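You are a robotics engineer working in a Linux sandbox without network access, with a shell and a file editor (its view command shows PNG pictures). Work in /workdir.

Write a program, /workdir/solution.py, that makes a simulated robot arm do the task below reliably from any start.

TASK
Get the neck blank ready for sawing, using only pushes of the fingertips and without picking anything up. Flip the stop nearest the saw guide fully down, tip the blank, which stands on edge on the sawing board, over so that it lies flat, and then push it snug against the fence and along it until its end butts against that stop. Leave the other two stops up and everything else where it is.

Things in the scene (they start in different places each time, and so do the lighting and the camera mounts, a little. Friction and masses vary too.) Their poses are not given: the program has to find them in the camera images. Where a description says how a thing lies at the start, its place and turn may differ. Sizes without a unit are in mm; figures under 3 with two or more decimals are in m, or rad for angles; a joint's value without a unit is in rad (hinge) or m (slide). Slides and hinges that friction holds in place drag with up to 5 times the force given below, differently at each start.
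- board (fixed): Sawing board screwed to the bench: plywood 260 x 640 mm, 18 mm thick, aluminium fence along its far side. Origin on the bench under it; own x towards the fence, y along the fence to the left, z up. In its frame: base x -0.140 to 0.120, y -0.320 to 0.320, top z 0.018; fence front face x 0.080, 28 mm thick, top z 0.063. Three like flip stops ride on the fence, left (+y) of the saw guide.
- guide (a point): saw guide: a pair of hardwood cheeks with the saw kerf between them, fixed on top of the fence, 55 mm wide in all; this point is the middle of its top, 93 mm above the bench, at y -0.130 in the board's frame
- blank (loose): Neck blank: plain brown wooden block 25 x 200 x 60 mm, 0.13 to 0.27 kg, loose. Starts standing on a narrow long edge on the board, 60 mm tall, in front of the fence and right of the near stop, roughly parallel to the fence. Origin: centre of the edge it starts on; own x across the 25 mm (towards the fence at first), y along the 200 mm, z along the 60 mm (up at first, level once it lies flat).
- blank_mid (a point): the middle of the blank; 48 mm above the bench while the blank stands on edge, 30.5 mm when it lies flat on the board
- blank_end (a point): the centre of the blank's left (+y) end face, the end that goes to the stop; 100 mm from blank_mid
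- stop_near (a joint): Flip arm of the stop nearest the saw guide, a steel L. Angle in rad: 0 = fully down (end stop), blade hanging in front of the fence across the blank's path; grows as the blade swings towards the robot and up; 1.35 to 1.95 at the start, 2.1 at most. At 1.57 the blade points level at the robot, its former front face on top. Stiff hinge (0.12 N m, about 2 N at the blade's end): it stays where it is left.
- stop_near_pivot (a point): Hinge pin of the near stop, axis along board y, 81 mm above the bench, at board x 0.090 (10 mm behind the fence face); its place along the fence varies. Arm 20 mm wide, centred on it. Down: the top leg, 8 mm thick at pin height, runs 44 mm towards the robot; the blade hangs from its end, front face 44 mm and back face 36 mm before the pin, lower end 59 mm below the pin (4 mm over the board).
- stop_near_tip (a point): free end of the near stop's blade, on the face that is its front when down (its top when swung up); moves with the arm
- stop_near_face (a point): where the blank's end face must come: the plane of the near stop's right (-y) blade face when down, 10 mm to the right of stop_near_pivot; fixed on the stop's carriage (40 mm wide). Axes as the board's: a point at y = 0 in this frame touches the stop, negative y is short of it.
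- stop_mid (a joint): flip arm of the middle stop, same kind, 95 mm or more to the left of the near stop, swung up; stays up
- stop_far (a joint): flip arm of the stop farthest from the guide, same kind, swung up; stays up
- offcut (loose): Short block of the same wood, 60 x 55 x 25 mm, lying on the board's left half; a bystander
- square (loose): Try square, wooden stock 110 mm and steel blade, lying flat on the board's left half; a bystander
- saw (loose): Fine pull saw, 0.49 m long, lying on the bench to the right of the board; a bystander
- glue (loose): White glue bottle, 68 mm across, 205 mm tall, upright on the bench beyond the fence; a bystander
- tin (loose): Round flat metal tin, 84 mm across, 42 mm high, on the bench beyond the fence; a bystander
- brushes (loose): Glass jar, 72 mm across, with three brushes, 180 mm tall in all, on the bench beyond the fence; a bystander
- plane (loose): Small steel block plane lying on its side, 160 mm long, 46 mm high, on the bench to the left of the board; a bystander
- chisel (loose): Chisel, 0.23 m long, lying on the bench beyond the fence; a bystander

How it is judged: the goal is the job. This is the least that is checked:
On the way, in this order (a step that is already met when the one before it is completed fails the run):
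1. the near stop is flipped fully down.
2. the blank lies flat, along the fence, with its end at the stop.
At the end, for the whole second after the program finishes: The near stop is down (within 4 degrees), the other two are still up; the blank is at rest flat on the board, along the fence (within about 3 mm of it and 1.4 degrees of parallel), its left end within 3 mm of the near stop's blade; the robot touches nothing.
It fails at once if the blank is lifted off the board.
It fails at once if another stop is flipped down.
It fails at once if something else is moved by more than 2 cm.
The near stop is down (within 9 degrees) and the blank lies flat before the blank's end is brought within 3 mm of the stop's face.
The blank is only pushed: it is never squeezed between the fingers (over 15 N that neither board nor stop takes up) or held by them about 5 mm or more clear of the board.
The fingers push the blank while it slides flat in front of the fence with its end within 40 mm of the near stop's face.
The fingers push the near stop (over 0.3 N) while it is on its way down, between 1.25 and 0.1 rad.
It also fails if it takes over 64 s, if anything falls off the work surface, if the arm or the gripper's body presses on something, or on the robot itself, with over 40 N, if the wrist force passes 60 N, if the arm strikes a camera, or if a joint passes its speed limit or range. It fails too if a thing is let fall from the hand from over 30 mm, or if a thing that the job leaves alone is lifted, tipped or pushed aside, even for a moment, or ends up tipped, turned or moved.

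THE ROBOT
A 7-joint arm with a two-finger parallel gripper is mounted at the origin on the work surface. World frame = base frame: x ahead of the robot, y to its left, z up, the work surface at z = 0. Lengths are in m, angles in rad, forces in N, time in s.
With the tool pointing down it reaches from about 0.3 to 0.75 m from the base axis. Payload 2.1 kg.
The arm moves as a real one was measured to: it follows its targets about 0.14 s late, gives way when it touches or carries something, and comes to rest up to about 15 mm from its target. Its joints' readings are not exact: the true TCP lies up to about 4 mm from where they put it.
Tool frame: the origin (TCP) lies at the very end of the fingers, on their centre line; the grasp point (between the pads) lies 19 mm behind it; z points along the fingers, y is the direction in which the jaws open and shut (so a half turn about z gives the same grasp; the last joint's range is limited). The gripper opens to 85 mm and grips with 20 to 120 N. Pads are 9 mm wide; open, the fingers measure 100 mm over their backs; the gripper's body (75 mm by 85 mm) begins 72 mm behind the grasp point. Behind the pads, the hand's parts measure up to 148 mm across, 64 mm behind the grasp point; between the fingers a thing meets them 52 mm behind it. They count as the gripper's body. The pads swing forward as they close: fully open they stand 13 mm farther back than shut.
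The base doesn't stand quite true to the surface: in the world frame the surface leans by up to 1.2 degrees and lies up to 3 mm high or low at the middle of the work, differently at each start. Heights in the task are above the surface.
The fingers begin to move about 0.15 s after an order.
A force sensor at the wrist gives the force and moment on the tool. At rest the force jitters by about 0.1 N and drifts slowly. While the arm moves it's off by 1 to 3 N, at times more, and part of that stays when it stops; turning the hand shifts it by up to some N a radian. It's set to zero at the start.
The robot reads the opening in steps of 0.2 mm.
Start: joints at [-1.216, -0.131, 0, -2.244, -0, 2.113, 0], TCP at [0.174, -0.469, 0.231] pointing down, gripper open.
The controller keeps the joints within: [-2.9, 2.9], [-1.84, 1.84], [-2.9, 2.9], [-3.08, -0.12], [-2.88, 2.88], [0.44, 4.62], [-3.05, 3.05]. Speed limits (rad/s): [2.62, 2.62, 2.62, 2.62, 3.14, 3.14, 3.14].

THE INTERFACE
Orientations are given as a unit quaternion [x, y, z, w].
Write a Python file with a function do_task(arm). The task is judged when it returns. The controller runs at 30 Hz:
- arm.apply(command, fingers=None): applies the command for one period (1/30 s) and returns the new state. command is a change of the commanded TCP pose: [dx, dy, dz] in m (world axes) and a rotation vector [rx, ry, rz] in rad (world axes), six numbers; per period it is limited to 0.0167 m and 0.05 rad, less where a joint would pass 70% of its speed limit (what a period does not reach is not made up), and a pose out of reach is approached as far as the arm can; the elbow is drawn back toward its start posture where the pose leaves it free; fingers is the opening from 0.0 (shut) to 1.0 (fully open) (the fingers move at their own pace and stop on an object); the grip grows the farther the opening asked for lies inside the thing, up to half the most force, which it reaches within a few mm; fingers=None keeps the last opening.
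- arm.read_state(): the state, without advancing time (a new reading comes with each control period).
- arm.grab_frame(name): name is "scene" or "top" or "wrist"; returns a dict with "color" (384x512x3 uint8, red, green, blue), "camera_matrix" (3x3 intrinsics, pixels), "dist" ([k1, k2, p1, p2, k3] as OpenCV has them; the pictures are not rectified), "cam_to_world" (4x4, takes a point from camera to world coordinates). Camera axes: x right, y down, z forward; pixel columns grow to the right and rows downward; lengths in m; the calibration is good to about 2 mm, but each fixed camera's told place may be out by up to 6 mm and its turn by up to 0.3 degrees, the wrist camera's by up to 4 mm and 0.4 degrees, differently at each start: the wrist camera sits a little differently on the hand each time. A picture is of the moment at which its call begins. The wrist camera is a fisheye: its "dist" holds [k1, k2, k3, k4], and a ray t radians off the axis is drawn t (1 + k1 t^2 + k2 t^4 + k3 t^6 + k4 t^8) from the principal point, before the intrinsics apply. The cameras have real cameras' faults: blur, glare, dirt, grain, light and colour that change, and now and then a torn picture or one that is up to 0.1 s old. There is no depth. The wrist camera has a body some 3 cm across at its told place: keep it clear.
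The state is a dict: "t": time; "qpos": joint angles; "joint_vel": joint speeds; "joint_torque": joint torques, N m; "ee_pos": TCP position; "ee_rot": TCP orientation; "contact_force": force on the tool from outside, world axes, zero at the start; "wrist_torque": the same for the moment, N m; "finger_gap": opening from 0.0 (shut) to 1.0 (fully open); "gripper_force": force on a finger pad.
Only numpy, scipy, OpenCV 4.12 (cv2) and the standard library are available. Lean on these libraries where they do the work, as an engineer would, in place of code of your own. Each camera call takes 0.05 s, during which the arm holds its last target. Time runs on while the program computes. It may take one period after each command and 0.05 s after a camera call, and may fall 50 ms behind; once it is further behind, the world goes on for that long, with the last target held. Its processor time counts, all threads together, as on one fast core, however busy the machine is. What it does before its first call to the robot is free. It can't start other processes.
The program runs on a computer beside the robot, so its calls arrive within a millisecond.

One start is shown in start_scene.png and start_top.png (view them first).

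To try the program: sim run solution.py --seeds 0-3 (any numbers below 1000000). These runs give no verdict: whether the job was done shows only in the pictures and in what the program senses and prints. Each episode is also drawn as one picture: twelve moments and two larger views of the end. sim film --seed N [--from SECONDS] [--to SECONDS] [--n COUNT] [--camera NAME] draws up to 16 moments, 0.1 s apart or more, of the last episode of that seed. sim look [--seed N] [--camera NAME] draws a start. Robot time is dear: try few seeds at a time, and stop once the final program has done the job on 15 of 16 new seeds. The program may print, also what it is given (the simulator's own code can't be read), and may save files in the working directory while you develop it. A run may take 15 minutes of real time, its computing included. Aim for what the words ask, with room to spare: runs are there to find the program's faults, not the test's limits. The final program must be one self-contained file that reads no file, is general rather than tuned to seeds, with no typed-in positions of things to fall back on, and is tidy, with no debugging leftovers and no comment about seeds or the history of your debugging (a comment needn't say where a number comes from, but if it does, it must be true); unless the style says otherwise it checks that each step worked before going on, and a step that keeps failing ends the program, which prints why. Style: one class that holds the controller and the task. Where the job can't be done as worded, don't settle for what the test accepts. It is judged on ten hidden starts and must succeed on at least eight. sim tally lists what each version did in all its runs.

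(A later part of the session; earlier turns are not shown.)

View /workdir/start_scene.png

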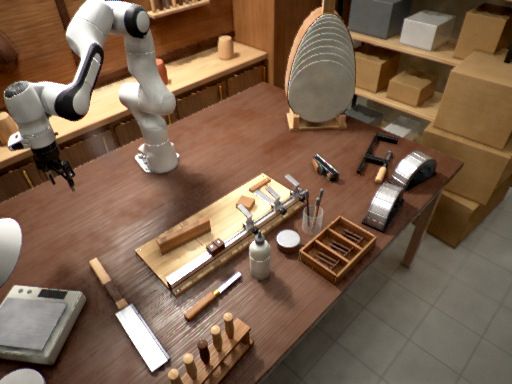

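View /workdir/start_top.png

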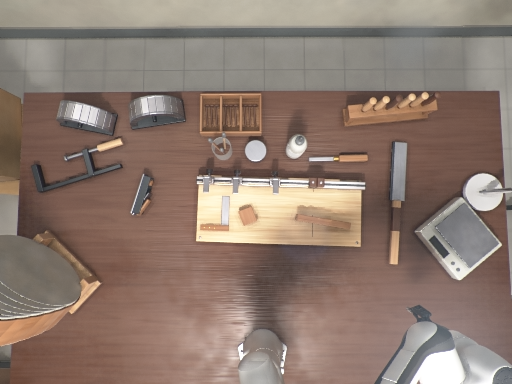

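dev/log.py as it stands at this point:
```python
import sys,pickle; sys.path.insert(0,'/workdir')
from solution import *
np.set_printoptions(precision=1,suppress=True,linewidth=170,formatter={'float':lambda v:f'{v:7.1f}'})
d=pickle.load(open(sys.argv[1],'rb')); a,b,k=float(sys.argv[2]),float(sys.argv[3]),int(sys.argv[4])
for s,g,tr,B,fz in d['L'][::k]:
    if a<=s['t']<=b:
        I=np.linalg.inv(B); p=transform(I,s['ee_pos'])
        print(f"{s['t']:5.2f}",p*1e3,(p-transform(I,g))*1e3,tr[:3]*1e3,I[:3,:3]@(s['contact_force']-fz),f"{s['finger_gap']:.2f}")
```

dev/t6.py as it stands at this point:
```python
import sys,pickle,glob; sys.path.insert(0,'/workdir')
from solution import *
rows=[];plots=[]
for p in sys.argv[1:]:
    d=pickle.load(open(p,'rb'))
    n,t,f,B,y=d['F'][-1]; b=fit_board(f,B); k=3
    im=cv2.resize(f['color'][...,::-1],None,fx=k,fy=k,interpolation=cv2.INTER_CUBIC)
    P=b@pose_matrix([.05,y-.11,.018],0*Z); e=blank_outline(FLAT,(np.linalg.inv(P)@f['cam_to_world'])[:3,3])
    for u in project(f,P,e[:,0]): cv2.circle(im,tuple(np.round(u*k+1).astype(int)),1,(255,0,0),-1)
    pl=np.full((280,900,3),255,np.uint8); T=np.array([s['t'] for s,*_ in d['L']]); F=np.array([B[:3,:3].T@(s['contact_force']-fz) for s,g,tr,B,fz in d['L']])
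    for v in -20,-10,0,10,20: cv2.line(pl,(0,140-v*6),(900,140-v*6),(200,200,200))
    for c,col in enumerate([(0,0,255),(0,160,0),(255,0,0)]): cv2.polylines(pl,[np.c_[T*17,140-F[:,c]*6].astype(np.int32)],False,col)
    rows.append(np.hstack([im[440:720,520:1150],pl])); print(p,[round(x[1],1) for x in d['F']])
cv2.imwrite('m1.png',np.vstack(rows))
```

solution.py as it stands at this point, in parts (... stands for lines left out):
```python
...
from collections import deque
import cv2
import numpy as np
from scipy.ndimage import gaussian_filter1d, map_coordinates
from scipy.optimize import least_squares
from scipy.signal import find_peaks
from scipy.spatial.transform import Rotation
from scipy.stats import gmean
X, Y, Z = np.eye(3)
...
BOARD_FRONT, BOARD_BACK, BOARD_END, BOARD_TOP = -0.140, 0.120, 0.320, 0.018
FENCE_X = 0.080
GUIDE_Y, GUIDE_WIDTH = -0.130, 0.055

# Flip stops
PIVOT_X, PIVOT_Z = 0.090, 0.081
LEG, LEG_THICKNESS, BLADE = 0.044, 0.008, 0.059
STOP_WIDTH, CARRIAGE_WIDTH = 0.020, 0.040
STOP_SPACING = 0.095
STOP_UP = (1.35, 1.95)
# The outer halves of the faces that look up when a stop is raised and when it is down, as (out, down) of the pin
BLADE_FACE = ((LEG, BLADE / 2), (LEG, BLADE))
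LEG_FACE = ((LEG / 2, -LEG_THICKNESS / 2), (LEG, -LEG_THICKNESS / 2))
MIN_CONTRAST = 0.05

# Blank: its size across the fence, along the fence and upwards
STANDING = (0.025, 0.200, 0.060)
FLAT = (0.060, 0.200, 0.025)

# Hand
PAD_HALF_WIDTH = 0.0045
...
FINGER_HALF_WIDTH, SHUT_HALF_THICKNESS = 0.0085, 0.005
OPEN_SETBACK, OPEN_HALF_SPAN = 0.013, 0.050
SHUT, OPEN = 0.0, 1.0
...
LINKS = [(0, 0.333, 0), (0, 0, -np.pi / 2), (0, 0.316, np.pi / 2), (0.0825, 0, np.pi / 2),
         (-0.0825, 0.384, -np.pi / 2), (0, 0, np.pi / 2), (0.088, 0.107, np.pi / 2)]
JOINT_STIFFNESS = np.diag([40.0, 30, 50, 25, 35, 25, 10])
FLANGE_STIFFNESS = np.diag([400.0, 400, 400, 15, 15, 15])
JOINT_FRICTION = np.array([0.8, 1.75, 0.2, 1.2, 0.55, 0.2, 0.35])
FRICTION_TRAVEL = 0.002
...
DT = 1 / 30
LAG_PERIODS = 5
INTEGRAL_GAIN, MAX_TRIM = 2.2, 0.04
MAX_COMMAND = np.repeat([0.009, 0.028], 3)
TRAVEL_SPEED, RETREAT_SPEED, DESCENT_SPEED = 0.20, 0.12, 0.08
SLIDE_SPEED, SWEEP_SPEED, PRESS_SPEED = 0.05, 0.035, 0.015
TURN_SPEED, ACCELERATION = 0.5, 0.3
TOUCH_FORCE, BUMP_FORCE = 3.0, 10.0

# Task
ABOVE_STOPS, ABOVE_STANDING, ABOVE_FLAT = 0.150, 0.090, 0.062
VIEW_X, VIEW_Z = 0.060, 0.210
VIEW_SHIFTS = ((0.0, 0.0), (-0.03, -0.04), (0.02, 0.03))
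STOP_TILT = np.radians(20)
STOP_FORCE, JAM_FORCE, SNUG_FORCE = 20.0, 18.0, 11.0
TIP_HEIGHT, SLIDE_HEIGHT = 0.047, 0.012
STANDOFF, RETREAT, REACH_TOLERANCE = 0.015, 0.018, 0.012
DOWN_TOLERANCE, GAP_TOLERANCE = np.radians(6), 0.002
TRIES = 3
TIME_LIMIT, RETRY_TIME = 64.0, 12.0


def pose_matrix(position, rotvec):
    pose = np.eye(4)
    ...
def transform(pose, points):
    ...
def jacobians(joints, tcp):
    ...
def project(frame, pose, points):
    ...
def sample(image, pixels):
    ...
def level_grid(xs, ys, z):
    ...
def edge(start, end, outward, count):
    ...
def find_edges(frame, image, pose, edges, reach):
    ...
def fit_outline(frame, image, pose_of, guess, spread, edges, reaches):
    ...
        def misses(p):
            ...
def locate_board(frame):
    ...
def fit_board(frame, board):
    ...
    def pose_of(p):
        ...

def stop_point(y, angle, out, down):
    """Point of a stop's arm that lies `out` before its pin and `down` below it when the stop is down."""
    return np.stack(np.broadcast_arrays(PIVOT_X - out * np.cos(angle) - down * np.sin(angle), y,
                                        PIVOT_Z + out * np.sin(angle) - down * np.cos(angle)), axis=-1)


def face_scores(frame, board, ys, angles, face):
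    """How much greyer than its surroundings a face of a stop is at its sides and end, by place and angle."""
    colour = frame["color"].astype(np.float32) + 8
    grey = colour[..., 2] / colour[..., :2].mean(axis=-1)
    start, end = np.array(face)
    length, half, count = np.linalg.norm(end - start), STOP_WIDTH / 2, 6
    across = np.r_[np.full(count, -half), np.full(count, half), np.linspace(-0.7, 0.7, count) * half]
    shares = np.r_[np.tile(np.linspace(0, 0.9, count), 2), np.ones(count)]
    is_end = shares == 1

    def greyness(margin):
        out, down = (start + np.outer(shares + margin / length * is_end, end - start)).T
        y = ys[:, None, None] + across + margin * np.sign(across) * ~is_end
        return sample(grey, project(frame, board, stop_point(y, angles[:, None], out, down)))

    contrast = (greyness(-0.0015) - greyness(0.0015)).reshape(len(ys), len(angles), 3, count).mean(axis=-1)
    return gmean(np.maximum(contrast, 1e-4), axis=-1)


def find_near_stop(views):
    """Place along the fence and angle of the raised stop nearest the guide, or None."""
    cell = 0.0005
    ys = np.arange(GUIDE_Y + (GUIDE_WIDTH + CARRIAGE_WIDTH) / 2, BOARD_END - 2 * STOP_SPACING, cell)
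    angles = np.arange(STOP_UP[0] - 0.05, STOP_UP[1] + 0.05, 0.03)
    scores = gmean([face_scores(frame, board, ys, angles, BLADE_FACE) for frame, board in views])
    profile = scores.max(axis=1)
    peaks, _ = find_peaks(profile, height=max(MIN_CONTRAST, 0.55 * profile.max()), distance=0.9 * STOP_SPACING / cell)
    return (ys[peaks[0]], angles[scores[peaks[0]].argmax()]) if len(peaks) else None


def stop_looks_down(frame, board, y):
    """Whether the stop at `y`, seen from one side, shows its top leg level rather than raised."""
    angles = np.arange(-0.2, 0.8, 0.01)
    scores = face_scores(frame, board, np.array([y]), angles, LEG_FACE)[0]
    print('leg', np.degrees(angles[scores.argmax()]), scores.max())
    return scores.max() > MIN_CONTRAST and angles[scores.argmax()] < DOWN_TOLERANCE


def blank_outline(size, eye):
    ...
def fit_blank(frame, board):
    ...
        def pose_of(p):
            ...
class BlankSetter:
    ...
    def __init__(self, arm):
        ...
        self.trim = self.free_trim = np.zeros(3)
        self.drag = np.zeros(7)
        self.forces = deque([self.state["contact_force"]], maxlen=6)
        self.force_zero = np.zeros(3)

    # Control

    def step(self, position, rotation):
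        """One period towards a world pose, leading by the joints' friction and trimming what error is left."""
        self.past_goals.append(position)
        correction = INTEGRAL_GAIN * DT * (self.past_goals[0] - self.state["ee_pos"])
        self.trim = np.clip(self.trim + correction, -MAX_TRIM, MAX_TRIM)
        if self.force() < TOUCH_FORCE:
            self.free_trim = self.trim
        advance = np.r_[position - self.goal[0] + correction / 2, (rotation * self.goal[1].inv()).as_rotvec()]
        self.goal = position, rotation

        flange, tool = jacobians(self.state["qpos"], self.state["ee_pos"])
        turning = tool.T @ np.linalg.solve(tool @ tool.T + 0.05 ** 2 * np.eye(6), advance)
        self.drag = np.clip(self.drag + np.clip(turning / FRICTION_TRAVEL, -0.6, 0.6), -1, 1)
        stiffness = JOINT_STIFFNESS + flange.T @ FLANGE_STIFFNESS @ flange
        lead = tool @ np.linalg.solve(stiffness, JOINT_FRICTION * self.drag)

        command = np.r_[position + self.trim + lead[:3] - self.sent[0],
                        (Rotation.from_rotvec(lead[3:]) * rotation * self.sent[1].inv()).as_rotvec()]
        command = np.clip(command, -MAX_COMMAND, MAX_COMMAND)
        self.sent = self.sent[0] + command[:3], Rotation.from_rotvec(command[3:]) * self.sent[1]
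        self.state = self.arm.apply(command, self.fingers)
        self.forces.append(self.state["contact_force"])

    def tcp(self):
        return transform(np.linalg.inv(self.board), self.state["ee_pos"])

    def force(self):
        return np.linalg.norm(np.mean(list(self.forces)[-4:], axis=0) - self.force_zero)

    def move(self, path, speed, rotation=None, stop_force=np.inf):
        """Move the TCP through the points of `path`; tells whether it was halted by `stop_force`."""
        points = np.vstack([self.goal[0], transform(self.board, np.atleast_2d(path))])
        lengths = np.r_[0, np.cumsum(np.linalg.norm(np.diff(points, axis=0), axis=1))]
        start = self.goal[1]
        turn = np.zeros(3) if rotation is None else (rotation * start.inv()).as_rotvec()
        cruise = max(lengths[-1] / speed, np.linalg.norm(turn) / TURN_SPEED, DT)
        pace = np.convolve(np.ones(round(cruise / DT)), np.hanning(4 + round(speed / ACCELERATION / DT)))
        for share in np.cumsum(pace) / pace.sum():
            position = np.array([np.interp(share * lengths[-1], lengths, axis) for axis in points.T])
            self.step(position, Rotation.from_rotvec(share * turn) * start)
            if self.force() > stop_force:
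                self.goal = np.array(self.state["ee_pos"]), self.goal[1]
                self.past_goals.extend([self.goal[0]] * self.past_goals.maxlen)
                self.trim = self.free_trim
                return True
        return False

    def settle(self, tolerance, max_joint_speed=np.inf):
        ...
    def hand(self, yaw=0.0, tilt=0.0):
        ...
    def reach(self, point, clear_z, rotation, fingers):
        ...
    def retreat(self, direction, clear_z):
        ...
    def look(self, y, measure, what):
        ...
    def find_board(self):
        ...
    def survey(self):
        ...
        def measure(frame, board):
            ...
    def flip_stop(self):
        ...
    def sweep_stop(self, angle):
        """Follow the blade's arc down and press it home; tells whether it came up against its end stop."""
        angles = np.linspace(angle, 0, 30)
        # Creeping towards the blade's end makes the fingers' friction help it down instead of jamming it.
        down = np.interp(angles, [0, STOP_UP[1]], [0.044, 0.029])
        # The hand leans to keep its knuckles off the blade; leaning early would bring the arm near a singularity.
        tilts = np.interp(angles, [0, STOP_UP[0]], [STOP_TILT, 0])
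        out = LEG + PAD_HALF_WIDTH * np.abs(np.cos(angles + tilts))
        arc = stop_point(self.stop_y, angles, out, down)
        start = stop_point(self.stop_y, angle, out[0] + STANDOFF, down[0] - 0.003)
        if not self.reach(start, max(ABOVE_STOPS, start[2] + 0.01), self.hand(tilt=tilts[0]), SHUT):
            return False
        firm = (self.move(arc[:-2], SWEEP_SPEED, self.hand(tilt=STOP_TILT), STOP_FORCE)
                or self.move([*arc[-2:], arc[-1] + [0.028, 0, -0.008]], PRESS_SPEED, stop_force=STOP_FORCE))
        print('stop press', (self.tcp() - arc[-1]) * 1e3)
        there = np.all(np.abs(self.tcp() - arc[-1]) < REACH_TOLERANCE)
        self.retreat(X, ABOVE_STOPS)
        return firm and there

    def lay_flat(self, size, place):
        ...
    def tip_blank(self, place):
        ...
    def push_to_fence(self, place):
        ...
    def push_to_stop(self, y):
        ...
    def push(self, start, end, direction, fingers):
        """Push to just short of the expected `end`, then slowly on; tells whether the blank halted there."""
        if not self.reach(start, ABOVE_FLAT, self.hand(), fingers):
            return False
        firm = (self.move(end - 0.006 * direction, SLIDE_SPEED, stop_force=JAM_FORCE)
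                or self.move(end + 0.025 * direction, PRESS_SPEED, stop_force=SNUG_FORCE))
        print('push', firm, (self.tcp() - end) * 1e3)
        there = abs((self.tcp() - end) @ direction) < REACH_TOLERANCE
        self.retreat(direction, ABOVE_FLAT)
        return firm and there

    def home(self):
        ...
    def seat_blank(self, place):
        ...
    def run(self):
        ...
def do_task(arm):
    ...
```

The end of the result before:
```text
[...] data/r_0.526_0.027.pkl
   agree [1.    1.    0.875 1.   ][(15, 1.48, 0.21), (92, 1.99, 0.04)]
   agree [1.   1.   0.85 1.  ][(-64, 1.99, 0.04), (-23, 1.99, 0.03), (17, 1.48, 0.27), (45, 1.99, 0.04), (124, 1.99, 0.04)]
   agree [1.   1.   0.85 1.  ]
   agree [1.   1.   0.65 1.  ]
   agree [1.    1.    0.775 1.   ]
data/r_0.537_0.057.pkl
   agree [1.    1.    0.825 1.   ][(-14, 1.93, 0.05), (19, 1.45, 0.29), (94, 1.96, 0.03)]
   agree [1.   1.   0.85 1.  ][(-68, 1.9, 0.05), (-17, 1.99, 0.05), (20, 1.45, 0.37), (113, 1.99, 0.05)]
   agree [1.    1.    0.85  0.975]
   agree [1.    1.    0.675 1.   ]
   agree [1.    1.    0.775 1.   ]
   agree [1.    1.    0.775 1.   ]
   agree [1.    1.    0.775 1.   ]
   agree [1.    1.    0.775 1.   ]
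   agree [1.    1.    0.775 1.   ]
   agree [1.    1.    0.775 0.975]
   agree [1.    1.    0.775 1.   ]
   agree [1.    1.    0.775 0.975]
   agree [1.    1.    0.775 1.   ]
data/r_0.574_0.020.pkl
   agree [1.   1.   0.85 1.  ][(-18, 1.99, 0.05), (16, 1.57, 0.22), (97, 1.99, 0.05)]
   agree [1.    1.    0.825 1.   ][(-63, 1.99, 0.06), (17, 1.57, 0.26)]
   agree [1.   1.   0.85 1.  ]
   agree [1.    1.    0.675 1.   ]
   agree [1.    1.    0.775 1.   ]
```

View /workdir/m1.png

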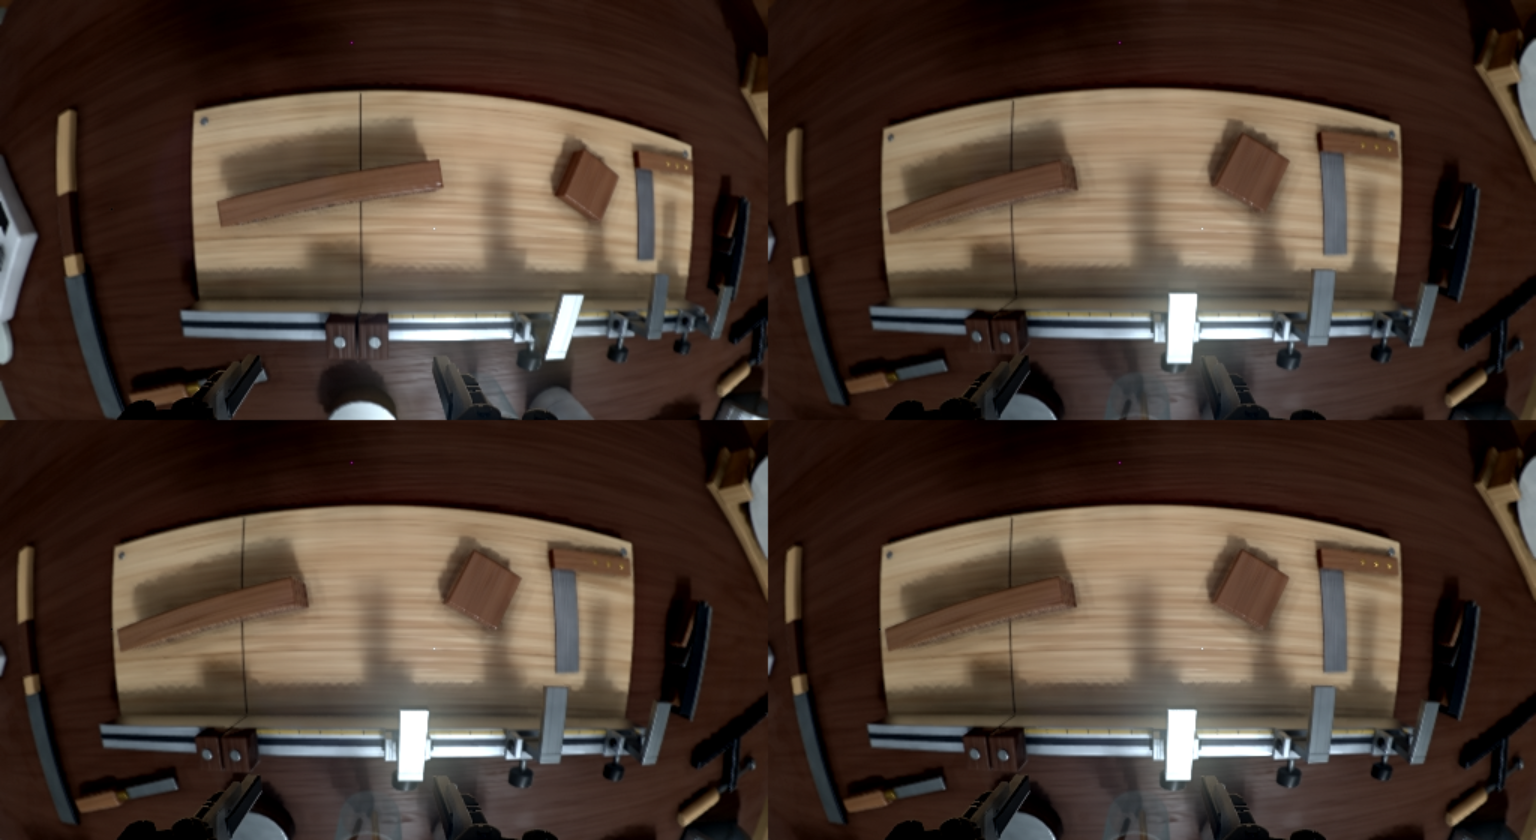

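```bash
cd /workdir; cat > dev/t8.py <<'E'
import sys,pickle,glob; sys.path.insert(0,'/workdir')
from solution import *
def fs(frame, board, ys, angles, face, wg, q):
    colour = frame["color"].astype(np.float32) + 8
    grey = colour[..., 2] / colour[..., :2].mean(axis=-1)
    chans=[wg*grey,np.log(colour.mean(-1)+20)]
    start, end = np.array(face)
    length, half, count = np.linalg.norm(end - start), STOP_WIDTH / 2, 10
    across = np.r_[np.full(count, -half), np.full(count, half), np.linspace(-0.7, 0.7, count) * half]
    shares = np.r_[np.tile(np.linspace(0, 0.95, count), 2), np.ones(count)]
    is_end = shares == 1
    def g(margin):
        out, down = (start + np.outer(shares + margin / length * is_end, end - start)).T
        y = ys[:, None, None] + across + margin * np.sign(across) * ~is_end
        px=project(frame, board, stop_point(y, angles[:, None], out, down))
        return np.stack([sample(c,px) for c in chans])
    i,o=g(-.0018),g(.0018)
    mid=np.median(i,axis=-1,keepdims=True)
    c=np.linalg.norm(o-mid,axis=0)-np.linalg.norm(i-mid,axis=0)
    c=np.clip(c,-.5,.5).reshape(len(ys),len(angles),3,count).mean(-1)
    return gmean(np.maximum(c,1e-3),axis=-1) if q==0 else c.min(-1)
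ys=np.arange(-.0825,.2,.001); an=np.arange(1.3,2,.03)
for p in sorted(glob.glob('data/r_*')):
    d=pickle.load(open(p,'rb')); print(p)
    V=[(f,fit_board(f,B)) for n,t,f,B,y in d['F'][1:3]]
    for face,wg,q in ((((LEG,0.),(LEG,BLADE)),2,0),(((LEG,0.),(LEG,BLADE)),2,1)):
        S=[fs(*v,ys,an,face,wg,q) for v in V]; o=[]
        for sc in S+[np.mean(S,0)]:
            pr=sc.max(1); pk,_=find_peaks(pr,distance=25); pk=sorted(pk,key=lambda k:-pr[k])[:3]
            o.append(' '.join(f'({ys[k]*1e3:.0f} {an[sc[k].argmax()]:.2f} {pr[k]:.2f})' for k in pk))
        print('  ',' | '.join(o))
E
python3 dev/t8.py
```

```text
data/r_0.459_0.036.pkl
   (18 1.36 0.50) (173 1.48 0.47) (-9 1.90 0.16) | (173 1.45 0.48) (18 1.39 0.44) (-80 1.99 0.17) | (18 1.36 0.47) (174 1.45 0.47) (73 1.90 0.11)
   (18 1.36 0.49) (174 1.45 0.45) (-7 1.84 0.09) | (173 1.45 0.44) (18 1.36 0.41) (74 1.96 0.12) | (18 1.36 0.45) (174 1.45 0.44) (74 1.93 0.06)
data/r_0.472_-0.001.pkl
   (29 1.54 0.37) (145 1.87 0.22) (184 1.87 0.13) | (29 1.54 0.33) (146 1.81 0.27) (78 1.99 0.10) | (29 1.54 0.35) (146 1.81 0.21) (78 1.99 0.09)
   (29 1.54 0.34) (144 1.87 0.15) (185 1.87 0.10) | (29 1.54 0.25) (146 1.84 0.17) (78 1.99 0.06) | (29 1.54 0.29) (144 1.87 0.14) (185 1.87 0.05)
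data/r_0.478_0.042.pkl
   (20 1.60 0.44) (143 1.66 0.38) (61 1.99 0.16) | (19 1.60 0.46) (143 1.63 0.39) (104 1.87 0.12) | (20 1.60 0.44) (143 1.66 0.38) (61 1.99 0.10)
   (20 1.60 0.42) (143 1.66 0.36) (-5 1.99 0.09) | (19 1.60 0.40) (144 1.63 0.35) (117 1.90 0.08) | (19 1.60 0.40) (143 1.66 0.35) (61 1.99 0.05)
data/r_0.494_-0.066.pkl
   (34 1.39 0.36) (162 1.45 0.24) (5 1.90 0.09) | (162 1.45 0.44) (33 1.39 0.35) (137 1.66 0.07) | (33 1.39 0.35) (162 1.45 0.34) (100 1.87 0.05)
   (34 1.39 0.28) (163 1.42 0.22) (124 1.84 0.08) | (162 1.45 0.39) (33 1.42 0.22) (132 1.99 0.05) | (162 1.45 0.29) (33 1.42 0.22) (132 1.99 0.03)
data/r_0.523_0.056.pkl
   (39 1.84 0.48) (156 1.51 0.39) (131 1.48 0.14) | (156 1.51 0.45) (40 1.84 0.45) (15 1.99 0.09) | (40 1.84 0.46) (156 1.51 0.42) (118 1.99 0.06)
   (39 1.84 0.45) (156 1.51 0.33) (118 1.99 0.08) | (156 1.51 0.42) (39 1.84 0.38) (115 1.99 0.05) | (39 1.84 0.41) (156 1.51 0.38) (120 1.57 0.03)
data/r_0.526_0.027.pkl
   (16 1.48 0.39) (158 1.66 0.26) (-15 1.99 0.15) | (17 1.48 0.43) (158 1.63 0.42) (67 1.90 0.10) | (17 1.48 0.40) (157 1.63 0.29) (-15 1.99 0.09)
   (15 1.51 0.29) (154 1.69 0.14) (-11 1.87 0.11) | (17 1.48 0.39) (158 1.63 0.31) (67 1.84 0.06) | (17 1.48 0.31) (158 1.60 0.17) (-15 1.99 0.03)
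data/r_0.537_0.057.pkl
   (145 1.66 0.47) (20 1.42 0.44) (-8 1.93 0.18) | (145 1.66 0.45) (19 1.42 0.43) (104 1.69 0.16) | (145 1.66 0.46) (20 1.42 0.44) (-6 1.72 0.10)
   (145 1.69 0.43) (20 1.42 0.40) (-6 1.72 0.13) | (19 1.42 0.40) (146 1.63 0.38) (119 1.90 0.11) | (146 1.66 0.39) (20 1.42 0.39) (121 1.69 0.06)
data/r_0.574_0.020.pkl
   (17 1.57 0.41) (154 1.51 0.35) (-11 1.87 0.10) | (156 1.51 0.45) (18 1.57 0.42) (-25 1.99 0.14) | (17 1.57 0.41) (155 1.51 0.40) (-25 1.99 0.10)
   (16 1.60 0.37) (154 1.51 0.30) (-11 1.84 0.08) | (156 1.51 0.40) (17 1.60 0.34) (127 1.90 0.10) | (17 1.60 0.33) (155 1.51 0.33) (-27 1.99 0.04)
```

```bash
cd /workdir; python3 - <<'E'
s=open('solution.py').read()
def rep(a,b):
    global s
    assert a in s,a
    s=s.replace(a,b)
a=s.index('def face_scores'); b=s.index('def find_near_stop')
s=s[:a]+'''def face_scores(frame, board, ys, angles, face):
    """How well a face of a stop shows as an even patch, unlike what is beside and beyond it, by place and angle."""
    colour = frame["color"].astype(np.float32) + 8
    greyness, brightness = 2 * colour[..., 2] / colour[..., :2].mean(axis=-1), np.log(colour.mean(axis=-1) + 20)
    start, end = np.array(face)
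    length, half, count = np.linalg.norm(end - start), STOP_WIDTH / 2, 10
    across = np.r_[np.full(count, -half), np.full(count, half), np.linspace(-0.7, 0.7, count) * half]
    shares = np.r_[np.tile(np.linspace(0, 0.95, count), 2), np.ones(count)]
    is_end = shares == 1

    def rim(margin):
        out, down = (start + np.outer(shares + margin / length * is_end, end - start)).T
        y = ys[:, None, None] + across + margin * np.sign(across) * ~is_end
        pixels = project(frame, board, stop_point(y, angles[:, None], out, down))
        return np.stack([sample(greyness, pixels), sample(brightness, pixels)])

    inside, outside = rim(-0.0018), rim(0.0018)
    typical = np.median(inside, axis=-1, keepdims=True)
    contrast = np.linalg.norm(outside - typical, axis=0) - np.linalg.norm(inside - typical, axis=0)
    per_edge = np.clip(contrast, -0.5, 0.5).reshape(len(ys), len(angles), 3, count).mean(axis=-1)
    return gmean(np.maximum(per_edge, 1e-3), axis=-1)


'''+s[b:]
rep("    cell = 0.0005\n","    cell = 0.001\n")
rep("scores = gmean([face_scores(frame, board, ys, angles, BLADE_FACE) for frame, board in views])","scores = np.mean([face_scores(frame, board, ys, angles, BLADE_FACE) for frame, board in views], axis=0)")
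rep("0.55 * profile.max()","0.4 * profile.max()")
rep("MIN_CONTRAST = 0.05","MIN_CONTRAST = 0.16")
rep('''# The outer halves of the faces that look up when a stop is raised and when it is down, as (out, down) of the pin
BLADE_FACE = ((LEG, BLADE / 2), (LEG, BLADE))
LEG_FACE = ((LEG / 2,''','''# The faces that look up when a stop is raised and when it is down, from end to end, as (out, down) of the pin
BLADE_FACE = ((LEG, 0.0), (LEG, BLADE))
LEG_FACE = ((LEG / 4,''')
rep("[0.044, 0.029]","[0.042, 0.029]")
rep("there = np.all(np.abs(self.tcp() - arc[-1]) < REACH_TOLERANCE)","there = abs(self.tcp()[0] - arc[-1, 0]) < REACH_TOLERANCE and self.tcp()[2] < arc[-1, 2] + REACH_TOLERANCE")
rep('''    def step(self, position, rotation):
        """One period towards a world pose, leading by the joints' friction and trimming what error is left."""
''','''    def step(self, position, rotation, sliding=False):
        """One period towards a world pose, leading by the joints' friction and trimming what error is left.

        While `sliding` the hand gives way upwards, so that it does not wedge the blank against the board.
        """
''')
rep('''        self.trim = np.clip(self.trim + correction, -MAX_TRIM, MAX_TRIM)
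        if self.force() < TOUCH_FORCE:
''','''        give = UPWARD_GIVE * DT * max(0, self.force()[2] - FORCE_NOISE) if sliding else 0
        self.trim = np.clip(self.trim + correction + give * Z, -MAX_TRIM, MAX_TRIM)
        if np.linalg.norm(self.force()) < TOUCH_FORCE:
''')
rep("        return np.linalg.norm(np.mean(list(self.forces)[-4:], axis=0) - self.force_zero)","        return np.mean(list(self.forces)[-4:], axis=0) - self.force_zero")
rep("stop_force=np.inf):","stop_force=np.inf, sliding=False):")
rep('''* start)
            if self.force() > stop_force:''','''* start, sliding)
            if np.linalg.norm(self.force()[:2] if sliding else self.force()) > stop_force:''')
rep("TOUCH_FORCE, BUMP_FORCE = 3.0, 10.0","FORCE_NOISE, TOUCH_FORCE, BUMP_FORCE = 1.5, 3.0, 10.0\nUPWARD_GIVE = 0.002")
rep("stop_force=JAM_FORCE)","stop_force=JAM_FORCE, sliding=True)")
rep("PRESS_SPEED, stop_force=SNUG_FORCE))","PRESS_SPEED, stop_force=SNUG_FORCE, sliding=True))")
rep("20.0, 18.0, 11.0","20.0, 15.0, 9.0")
open('solution.py','w').write(s)
E
python3 - <<'E'
import sys,pickle,glob,time; sys.path.insert(0,'/workdir')
from solution import *
for p in sorted(glob.glob('/workdir/data/r_*')):
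    d=pickle.load(open(p,'rb')); V=[(f,fit_board(f,B)) for n,t,f,B,y in d['F'][1:]]
    t=time.time(); y,a=find_near_stop(V[:2]); print(p,round(y,4),round(a,2),round(time.time()-t,2))
    for v in V[:1]+V[-3:]: stop_looks_down(*v,y)
E
```

```text
/workdir/data/r_0.459_0.036.pkl 0.0175 1.36 0.14
leg -8.594366926962346 0.0164498
leg -1.145915590261638 0.47820687
leg 0.5729577951308332 0.48947
leg -0.5729577951308142 0.4769125
/workdir/data/r_0.472_-0.001.pkl 0.0285 1.54 0.12
leg 8.594366926962365 0.029125446
leg -1.7188733853924616 0.34778532
leg -2.864788975654109 0.3478782
leg -1.145915590261638 0.40015137
/workdir/data/r_0.478_0.042.pkl 0.0195 1.6 0.11
leg -4.0107045659157565 0.051379822
leg -1.145915590261638 0.43418443
leg -1.145915590261638 0.44068688
leg -4.0107045659157565 0.4494543
/workdir/data/r_0.494_-0.066.pkl 0.0325 1.39 0.12
leg -11.459155902616466 0.049276143
leg 1.1459155902616571 0.49837944
leg 2.2918311805233045 0.49830425
leg 1.7188733853924807 0.49408376
/workdir/data/r_0.523_0.056.pkl 0.0395 1.84 0.12
leg 34.37746770784943 0.09112374
leg -1.145915590261638 0.49954495
leg -2.2918311805232854 0.5
leg -2.2918311805232854 0.5
/workdir/data/r_0.526_0.027.pkl 0.0165 1.48 0.12
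leg -10.313240312354818 0.04863638
leg 2.864788975654128 0.42658415
leg 2.2918311805233045 0.35083574
leg -0.5729577951308142 0.42384776
/workdir/data/r_0.537_0.057.pkl 0.0195 1.42 0.12
leg -10.886198107485642 0.2133437
leg -5.729577951308228 0.5
leg -0.5729577951308142 0.5
leg -4.0107045659157565 0.5
/workdir/data/r_0.574_0.020.pkl 0.0165 1.57 0.12
leg -4.0107045659157565 0.025673958
leg 1.7188733853924807 0.46019712
leg -2.2918311805232854 0.4098522
leg -1.145915590261638 0.46653625
```

```bash
cd /workdir; python3 - <<'E'
s=open('solution.py').read()
def rep(a,b):
    global s
    assert a in s,a
    s=s.replace(a,b)
rep("np.clip(contrast, -0.5, 0.5)","(0.6 * np.tanh(contrast / 0.6))")
rep("and angles[scores.argmax()] < DOWN_TOLERANCE","and abs(angles[scores.argmax()]) < DOWN_TOLERANCE")
rep("np.radians(6), 0.002","np.radians(8), 0.002")
rep("np.arange(-0.2, 0.8, 0.01)","np.arange(-0.3, 0.8, 0.01)")
open('solution.py','w').write(s)
E
python3 - <<'E'
import sys,pickle,glob,time; sys.path.insert(0,'/workdir')
from solution import *
import solution
for p in sorted(glob.glob('/workdir/data/r_*')):
    d=pickle.load(open(p,'rb')); V=[(f,fit_board(f,B)) for n,t,f,B,y in d['F'][1:]]
    y,a=find_near_stop(V[:2])
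    ys=np.arange(-.0825,.2,.001); an=np.arange(1.3,2,.03); pr=np.mean([face_scores(*v,ys,an,BLADE_FACE) for v in V[:2]],0).max(1); pk,_=find_peaks(pr,distance=25)
    print(p[-18:],round(y,4),round(a,2),np.sort(pr[pk])[::-1][:3].round(2),end=' ')
    solution.print=lambda _,a,b:print(f'[{a:.1f} {b:.2f}',end=' ')
    for v in V[:1]+V[-3:]: print(stop_looks_down(*v,y),end='] ')
    print()
E
cat solution.py dev/wrap.py > dev/run.py; sim run dev/run.py --seeds 5,9,10
```

```text
/r_0.459_0.036.pkl 0.0175 1.39 [0.47 0.45 0.1 ] [-17.2 0.03 False] [-1.7 0.45 True] [-1.1 0.46 True] [-0.6 0.46 True] 
r_0.472_-0.001.pkl 0.0285 1.54 [0.32 0.2  0.08] [8.6 0.03 False] [-1.7 0.31 True] [-2.9 0.31 True] [-1.1 0.36 True] 
/r_0.478_0.042.pkl 0.0195 1.6 [0.42 0.35 0.1 ] [-4.0 0.05 False] [-2.3 0.38 True] [-1.1 0.40 True] [-4.0 0.42 True] 
r_0.494_-0.066.pkl 0.0325 1.39 [0.32 0.31 0.05] [-12.6 0.05 False] [-0.6 0.47 True] [1.7 0.47 True] [1.1 0.46 True] 
/r_0.523_0.056.pkl 0.0395 1.84 [0.49 0.38 0.06] [34.4 0.09 False] [-2.3 0.47 True] [-2.3 0.49 True] [-1.7 0.51 True] 
/r_0.526_0.027.pkl 0.0165 1.48 [0.37 0.26 0.08] [-17.2 0.05 False] [2.9 0.37 True] [2.3 0.31 True] [-0.6 0.38 True] 
/r_0.537_0.057.pkl 0.0195 1.42 [0.5  0.43 0.09] [-11.5 0.20 False] [-0.6 0.57 True] [0.6 0.56 True] [0.6 0.57 True] 
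/r_0.574_0.020.pkl 0.0165 1.57 [0.38 0.36 0.09] [-4.0 0.02 False] [1.7 0.40 True] [1.1 0.36 True] [-1.1 0.43 True] 
seed 5: ran (49.5 s, 0.47 s of it while the program computed)
  peaks (forces smoothed over 0.04 s; joint_speed as a share of its limit): {'wrist_N': 21.63, 'joint_speed': 0.29}
  printed:
    stop 0.017500000000000085 1.3900000000000001
    stop press [ 2.741 -0.208 -5.903]
    leg -1.7188733853924554 0.43641075
    standing [-0.045 -0.168 -0.131]
    leg -2.291831180523279 0.44065422
    flat [-0.003 -0.173 -0.128]
    push True [ 3.402 -0.268  1.762]
    push True [ 0.296 -2.038 -0.327]
    push True [ 2.855 -0.223  0.256]
    leg -1.1459155902616316 0.45481473
    gaps -1.76315679590118 0.49783702232117366 -0.20781728035932925 48.05
    Done: the stop is down and the blank lies against it and the fence.
    /workdir/data/r_0.459_0.036.pkl
seed 9: ran (50.36 s, 0.68 s of it while the program computed)
  peaks (forces smoothed over 0.04 s; joint_speed as a share of its limit): {'wrist_N': 26.98, 'joint_speed': 0.29}
  printed:
    stop 0.041500000000000106 1.8400000000000005
    stop press [  1.876  -0.587 -10.817]
    leg -1.1459155902616316 0.24876735
    standing [-0.047 -0.16   0.072]
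    leg -2.8647889756541027 0.35194594
    flat [-0.005 -0.157  0.07 ]
    push True [ 2.083 -0.619  1.721]
    push True [-0.175 -2.988  0.565]
    push True [ 1.791 -0.379  0.447]
    leg -1.7188733853924554 0.3964109
    gaps -1.237344865908936 0.49585562947151995 -0.27887305118395284 48.9083
    Done: the stop is down and the blank lies against it and the fence.
    /workdir/data/r_0.562_0.039.pkl
seed 10: ran (48.63 s, 0.5 s of it while the program computed)
  peaks (forces smoothed over 0.04 s; joint_speed as a share of its limit): {'wrist_N': 22.59, 'joint_speed': 0.31}
  printed:
    stop 0.005500000000000074 1.8100000000000005
    stop press [-1.516 -0.943 -3.745]
    leg 1.7188733853924871 0.34847802
    standing [-0.051 -0.159  0.116]
    leg -1.7188733853924554 0.3374872
    flat [-0.009 -0.154  0.121]
    push True [-1.662 -1.214  2.359]
    push True [-0.25   2.727  1.105]
    push True [-2.182 -0.305  0.009]
    leg 4.010704565915782 0.3794115
    gaps -0.7781676290983391 -0.6579748548685149 -0.08590863279798738 47.1917
    Done: the stop is down and the blank lies against it and the fence.
    /workdir/data/r_0.508_-0.002.pkl
seed 5 drawn, picture: /workdir/pics/film_16_5.png
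seed 9 drawn, picture: /workdir/pics/film_16_9.png
seed 10 drawn, picture: /workdir/pics/film_16_10.png
3 run
```

```bash
cd /workdir; python3 dev/log.py data/r_0.562*.pkl 9 16.2 4 | cut -c1-130; python3 dev/t6.py data/r_0.459* data/r_0.562* data/r_0.508*; sim film --seed 9 --from 21 --to 25 --n 12 --camera wrist
```

View /workdir/m1.png

```text
 9.00 [   84.5    39.6   155.6] [    4.3    -1.9     0.1] [   -2.9     1.1     7.3] [    0.4    -0.2     0.1] 0.00
 9.13 [   82.4    39.1   157.4] [    2.2    -2.4     7.1] [   -4.1     1.7     7.1] [   -0.9    -0.9     1.0] 0.00
 9.27 [   79.8    40.0   152.8] [   -0.4    -1.5     6.5] [   -4.5     2.3     6.5] [   -0.4    -0.5     0.3] 0.00
 9.40 [   77.7    41.0   147.4] [   -2.6    -0.5     1.3] [   -4.1     2.6     5.8] [   -0.2    -0.0    -0.4] 0.00
 9.53 [   77.4    41.3   145.3] [   -2.8    -0.2    -0.8] [   -3.3     2.8     5.7] [    0.4    -0.1     0.5] 0.00
 9.67 [   77.7    41.1   145.2] [   -1.7    -0.4     0.7] [   -2.5     2.9     6.0] [    0.4    -0.4     0.5] 0.00
 9.80 [   79.1    41.1   144.8] [    1.7    -0.4     4.4] [   -2.0     3.1     6.2] [    0.7    -0.4     1.1] 0.00
 9.93 [   78.5    41.4   142.5] [    3.3    -0.1     6.3] [   -2.1     3.1     5.8] [    0.3    -0.4     1.2] 0.00
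10.07 [   76.4    41.7   138.2] [    3.5     0.2     5.9] [   -2.5     3.1     5.2] [   -0.2    -0.0     1.1] 0.00
10.20 [   74.7    41.8   135.1] [    6.2     0.3     4.5] [   -2.8     3.0     4.7] [    1.3     0.0     3.1] -0.00
10.33 [   73.7    41.8   135.4] [    9.4     0.3     6.8] [   -3.6     2.8     3.6] [    3.2    -0.3     2.6] -0.00
10.47 [   73.4    41.9   135.4] [   13.1     0.4     9.2] [   -5.6     2.6     2.0] [    4.5     0.2     3.7] -0.00
10.60 [   73.2    42.0   135.4] [   16.9     0.5    11.6] [   -8.7     2.2    -0.2] [    6.6    -0.2     5.3] -0.00
10.73 [   72.9    42.0   135.3] [   20.5     0.5    14.1] [  -12.9     1.8    -3.1] [    9.0    -0.7     6.8] -0.00
10.87 [   69.4    42.1   133.8] [   20.7     0.6    15.5] [  -18.0     1.2    -6.5] [    8.8    -1.4     9.3] -0.00
11.00 [   61.5    42.3   129.4] [   16.1     0.8    14.3] [  -22.6     0.6   -10.1] [    7.9    -0.8     8.5] -0.00
11.13 [   51.5    42.5   122.6] [    9.2     1.0    11.0] [  -25.6     0.1   -12.9] [    5.1    -0.7     9.6] -0.00
11.27 [   41.6    42.8   115.7] [    2.1     1.3     7.9] [  -26.6    -0.3   -14.7] [    5.1    -0.3     8.9] -0.00
11.40 [   34.5    43.0   110.3] [   -2.6     1.5     6.4] [  -25.9    -0.7   -15.7] [    3.7    -0.9     9.1] -0.00
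11.53 [   29.5    43.2   105.3] [   -5.4     1.7     5.6] [  -24.0    -1.0   -16.3] [    3.1    -0.8     9.8] -0.00
11.67 [   26.6    43.3   100.1] [   -6.6     1.8     4.7] [  -21.7    -1.4   -16.6] [    0.7    -0.2     8.2] -0.00
11.80 [   24.9    43.3    94.9] [   -6.8     1.8     3.9] [  -19.2    -1.7   -16.7] [    0.3     1.1     9.8] -0.00
11.93 [   23.7    43.4    88.3] [   -6.9     1.9     1.9] [  -16.8    -2.1   -16.3] [   -0.6     0.5     9.9] -0.00
12.07 [   23.2    43.5    82.3] [   -6.8     2.0     0.5] [  -14.4    -2.4   -15.4] [   -1.0     0.4     9.0] -0.00
12.20 [   23.2    43.5    77.5] [   -6.4     2.0     0.3] [  -12.2    -2.9   -14.1] [   -1.6     0.4     9.1] -0.00
12.33 [   23.5    43.5    73.4] [   -6.2     2.0     0.9] [  -10.3    -3.3   -12.9] [   -1.5     1.5     9.5] -0.00
12.47 [   24.1    43.6    69.5] [   -6.1     2.1     1.7] [   -8.5    -3.8   -12.0] [   -2.9     2.0     9.2] -0.00
12.60 [   24.9    43.6    65.5] [   -6.0     2.1     2.3] [   -6.8    -4.2   -11.2] [   -2.7     1.8     8.6] -0.00
12.73 [   25.7    43.5    60.9] [   -6.3     2.0     2.2] [   -5.3    -4.7   -10.5] [   -3.4     0.8     8.2] -0.00
12.87 [   26.4    42.9    55.7] [   -7.1     1.4     1.4] [   -3.7    -5.1    -9.8] [   -4.1     1.5     8.4] -0.00
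13.00 [   27.4    42.3    50.3] [   -7.9     0.8     0.4] [   -1.9    -5.4    -8.8] [   -4.3     1.7     8.1] -0.00
13.13 [   29.3    42.1    45.6] [   -7.7     0.6    -1.0] [   -0.1    -5.4    -7.6] [   -5.6     1.3     8.2] -0.00
13.27 [   30.0    41.4    41.5] [   -7.1    -0.1    -4.8] [    1.7    -5.4    -6.4] [   -5.2     0.8     6.9] -0.00
13.40 [   31.1    41.2    39.6] [   -6.7    -0.3    -5.6] [    3.7    -5.1    -4.7] [   -7.1     1.6     5.6] -0.00
13.53 [   32.2    41.1    38.1] [   -6.6    -0.4    -5.3] [    5.4    -4.9    -2.7] [   -7.1     2.9     5.4] -0.00
13.67 [   33.2    41.1    37.0] [   -6.6    -0.4    -4.8] [    7.1    -4.6    -0.7] [   -7.6     2.2     4.8] -0.00
13.80 [   34.2    41.1    35.9] [   -6.8    -0.4    -4.3] [    8.7    -4.4     1.1] [   -7.9     2.2     4.4] -0.00
13.93 [   35.3    41.2    34.8] [   -7.0    -0.3    -4.0] [   10.4    -4.1     2.7] [   -8.3     1.3     3.7] -0.00
14.07 [   36.5    41.2    33.6] [   -7.7    -0.3    -4.7] [   12.0    -3.9     4.2] [   -9.2     1.6     3.5] -0.00
14.20 [   37.7    41.2    32.5] [   -8.4    -0.3    -5.3] [   13.8    -3.7     5.8] [   -9.7     1.4     2.9] -0.00
14.33 [   39.1    41.2    31.3] [   -9.0    -0.3    -5.9] [   15.8    -3.4     7.6] [   -9.7     1.5     2.1] -0.00
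14.47 [   40.4    41.1    30.1] [   -9.5    -0.4    -6.5] [   18.0    -3.1     9.5] [  -10.6     1.5     0.6] -0.00
14.60 [   41.9    41.1    29.0] [   -9.9    -0.4    -7.1] [   20.3    -2.8    11.6] [  -11.0     1.3     0.4] -0.00
14.73 [   43.4    41.1    27.8] [  -10.4    -0.4    -7.7] [   22.7    -2.5    13.9] [  -14.2     1.6     2.5] -0.00
14.87 [   43.5    41.1    27.9] [  -12.2    -0.4    -7.1] [   25.4    -2.2    16.2] [  -14.9     1.1     1.3] -0.00
15.00 [   43.6    41.0    28.0] [  -14.0    -0.5    -6.4] [   28.6    -1.8    18.4] [  -16.4     1.6     1.1] -0.00
15.13 [   43.6    41.0    28.1] [  -15.9    -0.5    -5.8] [   32.4    -1.3    20.3] [  -19.3     1.1     1.6] 0.00
15.27 [   43.6    40.9    28.2] [   -0.0     0.0    -0.0] [   -3.6     2.8     3.6] [  -21.4     1.0     2.2] 0.00
15.40 [   43.2    41.0    27.3] [    0.6     0.1    -0.9] [   -3.6     2.8     3.7] [  -21.4    -1.4    17.5] 0.00
15.53 [   42.5    41.2    27.2] [    6.8     0.2    -1.0] [   -3.4     2.8     4.0] [   -0.6     0.1     0.9] -0.00
15.67 [   35.2    41.2    25.7] [    9.6     0.3    -6.5] [   -3.5     2.7     4.4] [   -0.5     0.4     1.1] 0.00
15.80 [   24.4    44.3    27.9] [   -1.3     3.4   -20.2] [   -3.3     2.4     5.2] [   -1.4    -0.1     0.3] 0.00
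15.93 [   23.6    44.7    43.5] [   -2.0     3.8   -20.6] [   -2.6     1.3     6.7] [   -0.1    -0.1     0.5] 0.00
16.07 [   25.2    44.3    64.6] [   -0.4     3.3   -15.5] [   -2.1     0.3     7.5] [   -0.2     0.3     1.6] 0.00
16.20 [   25.8    43.0    84.8] [    0.2     2.1   -11.3] [   -2.1    -0.6     6.9] [   -0.7    -0.1     0.8] 0.00
data/r_0.459_0.036.pkl [0.1, 4.7, 7.3, 18.4, 26.0, 48.1]
data/r_0.562_0.039.pkl [0.1, 5.2, 7.5, 18.8, 18.9, 19.0, 20.3, 27.8, 49.0]
data/r_0.508_-0.002.pkl [0.1, 4.7, 7.3, 18.7, 26.4, 47.2]
picture: /workdir/pics/part_1_9.png
```

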